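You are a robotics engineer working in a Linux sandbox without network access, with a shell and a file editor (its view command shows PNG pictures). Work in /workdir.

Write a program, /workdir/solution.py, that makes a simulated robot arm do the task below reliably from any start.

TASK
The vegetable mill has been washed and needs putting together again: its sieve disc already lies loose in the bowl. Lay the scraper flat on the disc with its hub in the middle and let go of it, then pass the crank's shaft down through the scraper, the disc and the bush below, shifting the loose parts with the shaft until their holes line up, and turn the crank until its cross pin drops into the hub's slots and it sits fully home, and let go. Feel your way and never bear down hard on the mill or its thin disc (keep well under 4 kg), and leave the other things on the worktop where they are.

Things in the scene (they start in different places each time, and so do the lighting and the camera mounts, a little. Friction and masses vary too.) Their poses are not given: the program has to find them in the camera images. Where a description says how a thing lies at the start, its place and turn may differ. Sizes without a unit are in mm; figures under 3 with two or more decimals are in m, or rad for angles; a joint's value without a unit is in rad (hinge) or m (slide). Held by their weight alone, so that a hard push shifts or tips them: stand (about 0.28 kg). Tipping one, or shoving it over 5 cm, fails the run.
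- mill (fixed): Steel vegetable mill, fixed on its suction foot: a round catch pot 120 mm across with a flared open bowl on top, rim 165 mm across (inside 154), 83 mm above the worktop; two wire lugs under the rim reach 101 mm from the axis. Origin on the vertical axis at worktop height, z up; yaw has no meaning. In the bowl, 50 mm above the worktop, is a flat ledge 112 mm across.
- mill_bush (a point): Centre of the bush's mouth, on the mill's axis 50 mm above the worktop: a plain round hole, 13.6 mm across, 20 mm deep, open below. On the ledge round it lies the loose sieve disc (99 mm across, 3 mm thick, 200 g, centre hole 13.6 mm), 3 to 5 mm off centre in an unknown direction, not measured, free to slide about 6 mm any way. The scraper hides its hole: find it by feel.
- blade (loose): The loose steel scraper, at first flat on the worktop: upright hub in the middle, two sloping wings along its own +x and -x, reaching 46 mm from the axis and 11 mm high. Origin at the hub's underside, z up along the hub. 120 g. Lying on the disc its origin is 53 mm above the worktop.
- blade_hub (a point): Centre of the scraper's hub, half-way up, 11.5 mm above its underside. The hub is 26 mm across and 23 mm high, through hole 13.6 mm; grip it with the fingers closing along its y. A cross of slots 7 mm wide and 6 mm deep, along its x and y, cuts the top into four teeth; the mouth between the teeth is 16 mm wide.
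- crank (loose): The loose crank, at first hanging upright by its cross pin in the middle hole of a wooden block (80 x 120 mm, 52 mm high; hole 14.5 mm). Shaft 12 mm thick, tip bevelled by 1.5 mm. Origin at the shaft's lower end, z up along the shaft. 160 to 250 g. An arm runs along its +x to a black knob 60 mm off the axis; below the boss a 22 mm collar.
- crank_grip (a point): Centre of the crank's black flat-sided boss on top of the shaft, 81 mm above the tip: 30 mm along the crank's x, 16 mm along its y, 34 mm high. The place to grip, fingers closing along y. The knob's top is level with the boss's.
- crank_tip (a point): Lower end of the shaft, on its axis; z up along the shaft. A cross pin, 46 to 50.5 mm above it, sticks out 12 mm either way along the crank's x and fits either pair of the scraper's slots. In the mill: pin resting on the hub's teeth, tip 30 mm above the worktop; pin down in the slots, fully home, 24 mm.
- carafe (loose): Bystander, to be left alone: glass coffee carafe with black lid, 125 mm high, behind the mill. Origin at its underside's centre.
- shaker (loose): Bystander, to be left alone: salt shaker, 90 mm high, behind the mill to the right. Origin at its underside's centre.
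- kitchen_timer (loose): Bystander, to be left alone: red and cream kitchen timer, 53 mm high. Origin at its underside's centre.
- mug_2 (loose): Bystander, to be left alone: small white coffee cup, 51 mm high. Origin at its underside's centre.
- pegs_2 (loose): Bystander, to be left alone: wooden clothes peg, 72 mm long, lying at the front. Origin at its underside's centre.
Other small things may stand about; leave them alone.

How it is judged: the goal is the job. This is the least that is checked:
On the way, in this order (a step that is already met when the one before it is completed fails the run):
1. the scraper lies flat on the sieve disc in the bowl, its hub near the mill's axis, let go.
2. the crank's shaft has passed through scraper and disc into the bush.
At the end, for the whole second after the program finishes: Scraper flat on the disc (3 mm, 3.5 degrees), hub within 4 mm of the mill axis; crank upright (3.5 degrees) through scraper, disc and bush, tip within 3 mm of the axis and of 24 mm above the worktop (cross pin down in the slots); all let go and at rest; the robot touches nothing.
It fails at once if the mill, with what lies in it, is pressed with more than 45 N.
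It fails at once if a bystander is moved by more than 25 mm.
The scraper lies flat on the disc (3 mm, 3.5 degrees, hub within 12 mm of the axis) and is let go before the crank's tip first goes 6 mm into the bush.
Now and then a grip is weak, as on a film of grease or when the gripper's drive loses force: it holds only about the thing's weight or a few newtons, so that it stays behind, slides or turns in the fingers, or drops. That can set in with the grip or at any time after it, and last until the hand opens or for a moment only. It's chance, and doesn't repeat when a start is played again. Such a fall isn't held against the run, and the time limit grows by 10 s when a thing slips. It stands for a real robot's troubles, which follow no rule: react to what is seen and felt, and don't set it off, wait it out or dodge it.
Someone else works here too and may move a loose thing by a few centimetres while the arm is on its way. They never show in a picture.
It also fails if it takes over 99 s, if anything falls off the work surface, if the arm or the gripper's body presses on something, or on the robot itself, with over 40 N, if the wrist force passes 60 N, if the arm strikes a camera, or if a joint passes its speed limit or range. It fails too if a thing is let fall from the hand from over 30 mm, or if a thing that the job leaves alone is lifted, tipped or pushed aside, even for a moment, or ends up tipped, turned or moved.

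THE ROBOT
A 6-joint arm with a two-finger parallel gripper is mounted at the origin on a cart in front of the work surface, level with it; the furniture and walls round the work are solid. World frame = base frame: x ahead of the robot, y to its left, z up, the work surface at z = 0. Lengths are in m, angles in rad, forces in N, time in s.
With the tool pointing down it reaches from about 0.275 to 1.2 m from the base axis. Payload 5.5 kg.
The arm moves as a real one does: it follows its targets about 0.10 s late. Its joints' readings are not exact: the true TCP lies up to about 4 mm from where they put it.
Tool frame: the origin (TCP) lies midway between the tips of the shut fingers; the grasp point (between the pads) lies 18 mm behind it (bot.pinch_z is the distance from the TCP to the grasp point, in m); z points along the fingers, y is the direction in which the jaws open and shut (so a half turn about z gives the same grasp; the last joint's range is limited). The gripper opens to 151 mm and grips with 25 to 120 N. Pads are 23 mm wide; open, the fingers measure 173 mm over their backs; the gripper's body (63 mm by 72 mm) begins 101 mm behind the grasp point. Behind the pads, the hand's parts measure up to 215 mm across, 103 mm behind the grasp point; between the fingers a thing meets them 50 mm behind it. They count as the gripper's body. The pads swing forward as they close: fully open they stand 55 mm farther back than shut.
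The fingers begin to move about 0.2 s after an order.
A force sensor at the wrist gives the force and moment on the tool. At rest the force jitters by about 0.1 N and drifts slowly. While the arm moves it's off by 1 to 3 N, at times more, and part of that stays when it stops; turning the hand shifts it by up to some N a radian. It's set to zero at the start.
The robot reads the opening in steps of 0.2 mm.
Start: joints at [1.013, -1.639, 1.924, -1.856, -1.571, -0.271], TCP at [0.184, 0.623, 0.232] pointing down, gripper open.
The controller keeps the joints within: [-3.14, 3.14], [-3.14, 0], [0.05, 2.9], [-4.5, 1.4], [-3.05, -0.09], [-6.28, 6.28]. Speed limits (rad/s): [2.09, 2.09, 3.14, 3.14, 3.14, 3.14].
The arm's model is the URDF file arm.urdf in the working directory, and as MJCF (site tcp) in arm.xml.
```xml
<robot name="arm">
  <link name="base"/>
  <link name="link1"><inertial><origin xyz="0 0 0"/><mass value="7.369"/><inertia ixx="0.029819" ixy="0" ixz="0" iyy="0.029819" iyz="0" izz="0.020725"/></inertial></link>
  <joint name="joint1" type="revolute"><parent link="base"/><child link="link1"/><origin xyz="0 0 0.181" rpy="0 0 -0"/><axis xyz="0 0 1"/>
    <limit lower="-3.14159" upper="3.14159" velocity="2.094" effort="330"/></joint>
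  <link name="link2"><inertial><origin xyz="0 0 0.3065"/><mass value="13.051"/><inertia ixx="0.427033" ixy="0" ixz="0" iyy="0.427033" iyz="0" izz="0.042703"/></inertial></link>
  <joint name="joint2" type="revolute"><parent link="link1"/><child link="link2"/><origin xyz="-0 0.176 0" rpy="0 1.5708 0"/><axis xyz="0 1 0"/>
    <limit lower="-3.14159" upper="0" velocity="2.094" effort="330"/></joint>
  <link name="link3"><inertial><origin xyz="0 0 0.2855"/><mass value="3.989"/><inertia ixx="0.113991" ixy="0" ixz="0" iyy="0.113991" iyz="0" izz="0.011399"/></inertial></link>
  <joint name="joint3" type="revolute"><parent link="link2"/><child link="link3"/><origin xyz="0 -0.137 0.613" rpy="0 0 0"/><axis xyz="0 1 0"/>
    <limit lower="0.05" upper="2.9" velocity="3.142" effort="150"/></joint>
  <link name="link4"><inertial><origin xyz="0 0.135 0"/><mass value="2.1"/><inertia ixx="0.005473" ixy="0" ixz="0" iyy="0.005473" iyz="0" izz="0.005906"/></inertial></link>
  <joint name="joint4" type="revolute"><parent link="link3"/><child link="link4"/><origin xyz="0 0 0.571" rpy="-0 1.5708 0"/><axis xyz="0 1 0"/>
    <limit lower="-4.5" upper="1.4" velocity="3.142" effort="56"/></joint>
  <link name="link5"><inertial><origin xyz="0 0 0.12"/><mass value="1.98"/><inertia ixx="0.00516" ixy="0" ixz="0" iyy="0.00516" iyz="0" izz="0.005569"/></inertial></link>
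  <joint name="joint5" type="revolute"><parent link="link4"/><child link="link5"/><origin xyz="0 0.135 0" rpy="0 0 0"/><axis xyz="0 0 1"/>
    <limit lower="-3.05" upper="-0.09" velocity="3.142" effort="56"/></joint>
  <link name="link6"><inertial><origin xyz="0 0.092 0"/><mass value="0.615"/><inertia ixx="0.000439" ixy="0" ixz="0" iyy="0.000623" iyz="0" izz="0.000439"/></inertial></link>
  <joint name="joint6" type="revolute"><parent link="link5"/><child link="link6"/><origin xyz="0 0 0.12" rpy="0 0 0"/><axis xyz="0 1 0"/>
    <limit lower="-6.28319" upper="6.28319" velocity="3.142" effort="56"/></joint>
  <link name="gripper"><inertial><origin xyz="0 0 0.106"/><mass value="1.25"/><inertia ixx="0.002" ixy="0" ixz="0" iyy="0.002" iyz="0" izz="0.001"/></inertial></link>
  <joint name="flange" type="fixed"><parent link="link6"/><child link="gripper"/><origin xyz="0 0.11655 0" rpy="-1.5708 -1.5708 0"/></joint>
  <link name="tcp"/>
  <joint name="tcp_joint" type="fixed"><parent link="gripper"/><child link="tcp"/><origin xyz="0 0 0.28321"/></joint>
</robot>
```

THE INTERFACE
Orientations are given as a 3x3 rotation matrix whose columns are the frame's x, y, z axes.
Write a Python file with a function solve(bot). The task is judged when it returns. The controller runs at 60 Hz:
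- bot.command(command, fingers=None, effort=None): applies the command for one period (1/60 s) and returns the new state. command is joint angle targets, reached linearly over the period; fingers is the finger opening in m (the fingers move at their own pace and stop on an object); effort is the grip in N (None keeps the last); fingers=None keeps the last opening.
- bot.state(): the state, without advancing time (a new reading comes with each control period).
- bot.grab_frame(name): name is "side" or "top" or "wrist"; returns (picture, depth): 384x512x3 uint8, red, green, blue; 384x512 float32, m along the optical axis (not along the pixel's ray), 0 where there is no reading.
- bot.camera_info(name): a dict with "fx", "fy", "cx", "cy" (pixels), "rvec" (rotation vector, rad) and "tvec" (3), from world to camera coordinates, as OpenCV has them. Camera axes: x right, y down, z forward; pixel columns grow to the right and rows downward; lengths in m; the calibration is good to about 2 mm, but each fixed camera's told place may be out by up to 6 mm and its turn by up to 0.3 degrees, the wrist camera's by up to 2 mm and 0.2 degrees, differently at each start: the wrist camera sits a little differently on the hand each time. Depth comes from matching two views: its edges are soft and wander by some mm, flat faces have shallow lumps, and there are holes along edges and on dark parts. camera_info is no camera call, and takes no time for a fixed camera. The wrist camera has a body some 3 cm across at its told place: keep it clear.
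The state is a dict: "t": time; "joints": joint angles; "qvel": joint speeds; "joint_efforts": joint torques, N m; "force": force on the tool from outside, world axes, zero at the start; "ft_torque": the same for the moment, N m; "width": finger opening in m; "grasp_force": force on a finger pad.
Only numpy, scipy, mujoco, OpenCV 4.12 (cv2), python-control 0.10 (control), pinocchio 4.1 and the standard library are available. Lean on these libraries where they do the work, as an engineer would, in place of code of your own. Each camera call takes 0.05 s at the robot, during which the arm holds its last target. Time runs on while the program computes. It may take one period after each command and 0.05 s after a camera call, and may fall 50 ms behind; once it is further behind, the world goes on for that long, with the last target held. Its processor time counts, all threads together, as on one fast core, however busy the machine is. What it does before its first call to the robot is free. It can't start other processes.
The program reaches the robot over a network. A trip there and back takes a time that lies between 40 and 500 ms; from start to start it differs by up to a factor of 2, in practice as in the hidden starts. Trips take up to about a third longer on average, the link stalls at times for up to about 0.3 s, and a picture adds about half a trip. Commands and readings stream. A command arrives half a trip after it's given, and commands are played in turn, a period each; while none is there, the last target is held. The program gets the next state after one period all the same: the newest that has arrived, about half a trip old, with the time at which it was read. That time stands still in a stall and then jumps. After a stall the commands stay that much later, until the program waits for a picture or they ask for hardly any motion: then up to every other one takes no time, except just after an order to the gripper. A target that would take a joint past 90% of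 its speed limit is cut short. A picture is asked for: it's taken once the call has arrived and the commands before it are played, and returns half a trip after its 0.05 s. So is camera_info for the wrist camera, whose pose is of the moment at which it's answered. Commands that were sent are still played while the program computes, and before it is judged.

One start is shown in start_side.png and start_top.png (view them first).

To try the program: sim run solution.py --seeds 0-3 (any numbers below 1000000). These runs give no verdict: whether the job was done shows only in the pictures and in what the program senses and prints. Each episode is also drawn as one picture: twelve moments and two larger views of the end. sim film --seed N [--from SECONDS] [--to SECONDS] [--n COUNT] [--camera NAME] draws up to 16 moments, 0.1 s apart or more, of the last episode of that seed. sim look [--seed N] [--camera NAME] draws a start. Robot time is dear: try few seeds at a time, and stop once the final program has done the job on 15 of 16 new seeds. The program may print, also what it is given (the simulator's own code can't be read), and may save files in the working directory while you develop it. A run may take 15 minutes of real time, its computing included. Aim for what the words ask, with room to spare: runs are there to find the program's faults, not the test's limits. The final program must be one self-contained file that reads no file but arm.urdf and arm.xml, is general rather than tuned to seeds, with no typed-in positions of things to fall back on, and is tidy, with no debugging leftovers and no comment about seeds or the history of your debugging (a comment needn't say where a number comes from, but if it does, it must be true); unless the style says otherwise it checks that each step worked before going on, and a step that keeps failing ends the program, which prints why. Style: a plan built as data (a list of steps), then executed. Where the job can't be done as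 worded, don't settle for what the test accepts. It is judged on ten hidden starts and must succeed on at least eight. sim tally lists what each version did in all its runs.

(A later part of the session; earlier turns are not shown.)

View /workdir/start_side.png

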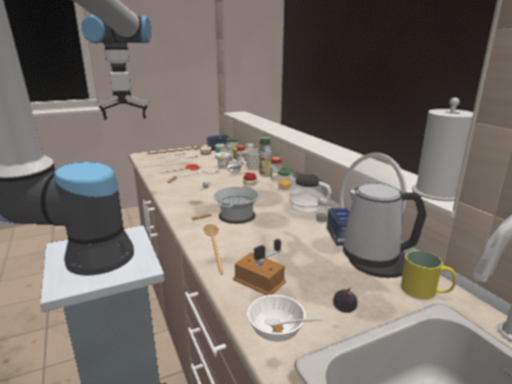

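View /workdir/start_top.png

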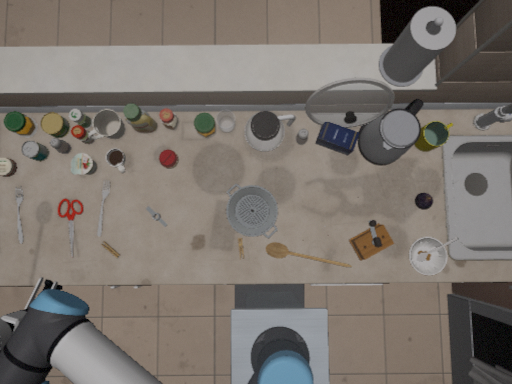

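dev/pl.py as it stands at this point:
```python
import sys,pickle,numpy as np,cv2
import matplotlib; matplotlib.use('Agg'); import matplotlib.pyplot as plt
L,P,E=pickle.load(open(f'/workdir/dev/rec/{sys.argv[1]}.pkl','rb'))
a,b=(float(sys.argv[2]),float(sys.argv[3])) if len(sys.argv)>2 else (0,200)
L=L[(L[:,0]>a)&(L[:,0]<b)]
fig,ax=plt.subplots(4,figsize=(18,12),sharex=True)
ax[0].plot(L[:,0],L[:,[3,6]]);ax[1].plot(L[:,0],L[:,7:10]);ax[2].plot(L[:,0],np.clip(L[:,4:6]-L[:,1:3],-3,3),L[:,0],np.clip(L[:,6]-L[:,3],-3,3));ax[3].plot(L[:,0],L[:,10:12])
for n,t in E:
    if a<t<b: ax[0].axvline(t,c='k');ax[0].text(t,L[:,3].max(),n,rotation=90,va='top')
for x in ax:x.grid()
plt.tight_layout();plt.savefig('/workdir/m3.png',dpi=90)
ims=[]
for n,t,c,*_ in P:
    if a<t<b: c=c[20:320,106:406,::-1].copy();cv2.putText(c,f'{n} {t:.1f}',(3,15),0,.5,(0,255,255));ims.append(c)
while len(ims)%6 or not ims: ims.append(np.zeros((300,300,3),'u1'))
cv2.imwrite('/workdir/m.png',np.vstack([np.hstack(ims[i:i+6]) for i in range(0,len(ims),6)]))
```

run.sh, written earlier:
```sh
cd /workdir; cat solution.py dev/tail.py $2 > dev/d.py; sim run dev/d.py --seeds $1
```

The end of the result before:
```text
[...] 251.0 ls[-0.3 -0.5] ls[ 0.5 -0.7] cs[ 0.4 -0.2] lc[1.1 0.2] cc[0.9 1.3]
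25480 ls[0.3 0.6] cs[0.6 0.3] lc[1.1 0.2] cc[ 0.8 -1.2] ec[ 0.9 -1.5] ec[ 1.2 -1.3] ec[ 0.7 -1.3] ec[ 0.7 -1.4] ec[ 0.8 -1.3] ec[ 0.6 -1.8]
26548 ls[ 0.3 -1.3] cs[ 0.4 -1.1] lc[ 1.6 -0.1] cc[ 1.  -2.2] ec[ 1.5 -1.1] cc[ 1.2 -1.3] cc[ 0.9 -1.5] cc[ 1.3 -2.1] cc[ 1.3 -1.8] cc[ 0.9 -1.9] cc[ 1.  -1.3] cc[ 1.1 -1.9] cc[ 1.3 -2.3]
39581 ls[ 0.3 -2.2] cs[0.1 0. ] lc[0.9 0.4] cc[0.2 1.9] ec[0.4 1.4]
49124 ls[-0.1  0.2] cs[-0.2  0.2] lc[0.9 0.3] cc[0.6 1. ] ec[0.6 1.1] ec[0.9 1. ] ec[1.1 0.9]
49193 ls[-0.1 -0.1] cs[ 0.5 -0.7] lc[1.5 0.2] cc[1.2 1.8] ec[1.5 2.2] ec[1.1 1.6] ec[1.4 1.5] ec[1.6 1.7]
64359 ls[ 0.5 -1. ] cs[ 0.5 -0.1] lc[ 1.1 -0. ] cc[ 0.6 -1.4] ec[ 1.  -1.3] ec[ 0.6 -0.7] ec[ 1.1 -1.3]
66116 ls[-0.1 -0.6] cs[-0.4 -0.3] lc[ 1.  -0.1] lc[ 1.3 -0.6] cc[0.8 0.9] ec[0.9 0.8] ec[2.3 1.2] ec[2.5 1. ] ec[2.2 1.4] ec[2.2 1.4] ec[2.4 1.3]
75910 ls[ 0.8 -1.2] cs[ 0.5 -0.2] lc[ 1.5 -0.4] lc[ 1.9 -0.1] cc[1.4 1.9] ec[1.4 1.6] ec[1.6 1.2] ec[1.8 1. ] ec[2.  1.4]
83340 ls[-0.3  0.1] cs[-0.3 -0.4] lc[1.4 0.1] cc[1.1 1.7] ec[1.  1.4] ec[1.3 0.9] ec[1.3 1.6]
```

```bash
cd /workdir; cat > dev/h3.py <<'E'
_n={}
def HOOK(n,job):
    if n=='survey': _n.clear()
    if n in DROP and n not in _n:
        _n[n]=1; a=job.arm; t0=a.state['t']; old=a.step; k=[0]
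        def st(pose,**g):
            dt=a.state['t']-t0
            if k[0]==0 and dt>DROP[n]: k[0]=1; g=dict(fingers=.032)
            elif k[0]==1 and dt>DROP[n]+.35: k[0]=2; g=dict(fingers=0.)
            old(pose,**g)
        a.step=st
DROP={'carry scraper':0.8,'carry crank':1.4}
E
bash dev/run.sh 14-15 dev/h3.py | grep -v -E "survey"
```

```text
seed 14: ran (54.14 s, 1.49 s of it while the program computed)
  peaks (forces smoothed over 0.04 s; joint_speed as a share of its limit): {'wrist_N': 8.72, 'joint_speed': 0.61}
  printed:
      6.0 find scraper: [549.3 347.2   0.5] yaw 28.1 tilt 0.9 w 48.0
      9.1 grip scraper: [544.8 348.1   1.1] yaw 28.3 tilt 0.6 w 23.6
      9.9 lift scraper: grasp [-0.5  0.   5.5] [-0.   0.7 -0.2]
    12.8 s, carry scraper: the part has slipped out of the fingers
    23.0 s, find scraper: the scraper is not seen anywhere in a pose that can be gripped
    32.9 s, find scraper: the scraper is not seen anywhere in a pose that can be gripped
    42.8 s, find scraper: the scraper is not seen anywhere in a pose that can be gripped
    52.7 s, find scraper: the scraper is not seen anywhere in a pose that can be gripped
    Giving up: 'find scraper' keeps failing.
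    rec 56137
seed 15: ran (41.12 s, 0.78 s of it while the program computed)
  peaks (forces smoothed over 0.04 s; joint_speed as a share of its limit): {'wrist_N': 13.43, 'joint_speed': 0.74}
  printed:
      3.6 find scraper: [458.7 309.3   5.1] yaw -6.5 tilt 1.6 w 48.0
      6.7 grip scraper: [460.3 312.4   4. ] yaw -6.4 tilt 0.8 w 21.2
      7.6 lift scraper: grasp [-0.1  0.   6. ] [-0.1  1.4  1.8]
    9.9 s, carry scraper: the part has slipped out of the fingers
     11.9 find scraper: [454.6 291.1   5. ] yaw -4.8 tilt 1.7 w 48.0
     15.1 grip scraper: [452.8 292.    3.8] yaw -4.9 tilt 0.8 w 20.6
     16.0 lift scraper: grasp [-0.6 -0.   6.4] [ 0.1 -0.7  1.8]
     18.3 carry scraper: grasp [-0.8 -0.2  6.3] [ 0.1 -0.9  1.6] axis [470.8  51.9  57.1] disc [-3.5 -0.4]
     22.6 lay scraper: 
     23.4 inspect scraper:  axis [470.7  51.9  57. ] disc [-3.4 -0.5] scr-disc [-0.4 -0.7 -0.4] 176.7 0.4
     24.9 find crank: [ 491.  -285.8   10.1] yaw 38.0 tilt 0.7 w 48.0
     28.9 grip crank: [ 494.2 -287.8    9.9] yaw 40.3 tilt 0.4 w 11.8
     29.8 lift crank: grasp [ 1.   0.  68.1] [-0.   0.7  0. ]
    32.7 s, carry crank: the part has slipped out of the fingers
    35.2 s, find crank: the crank is not seen anywhere in a pose that can be gripped
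    36.8 s, find crank: the crank is not seen anywhere in a pose that can be gripped
    38.2 s, find crank: the crank is not seen anywhere in a pose that can be gripped
    39.7 s, find crank: the crank is not seen anywhere in a pose that can be gripped
    Giving up: 'find crank' keeps failing.
    rec 79710
seed 14 drawn, picture: /workdir/pics/film_18_14.png
seed 15 drawn, picture: /workdir/pics/film_18_15.png
2 run
```

View /workdir/pics/film_18_14.png

View /workdir/pics/film_18_15.png

```bash
cd /workdir; python3 dev/pl.py 56137 5 24
```

View /workdir/m.png

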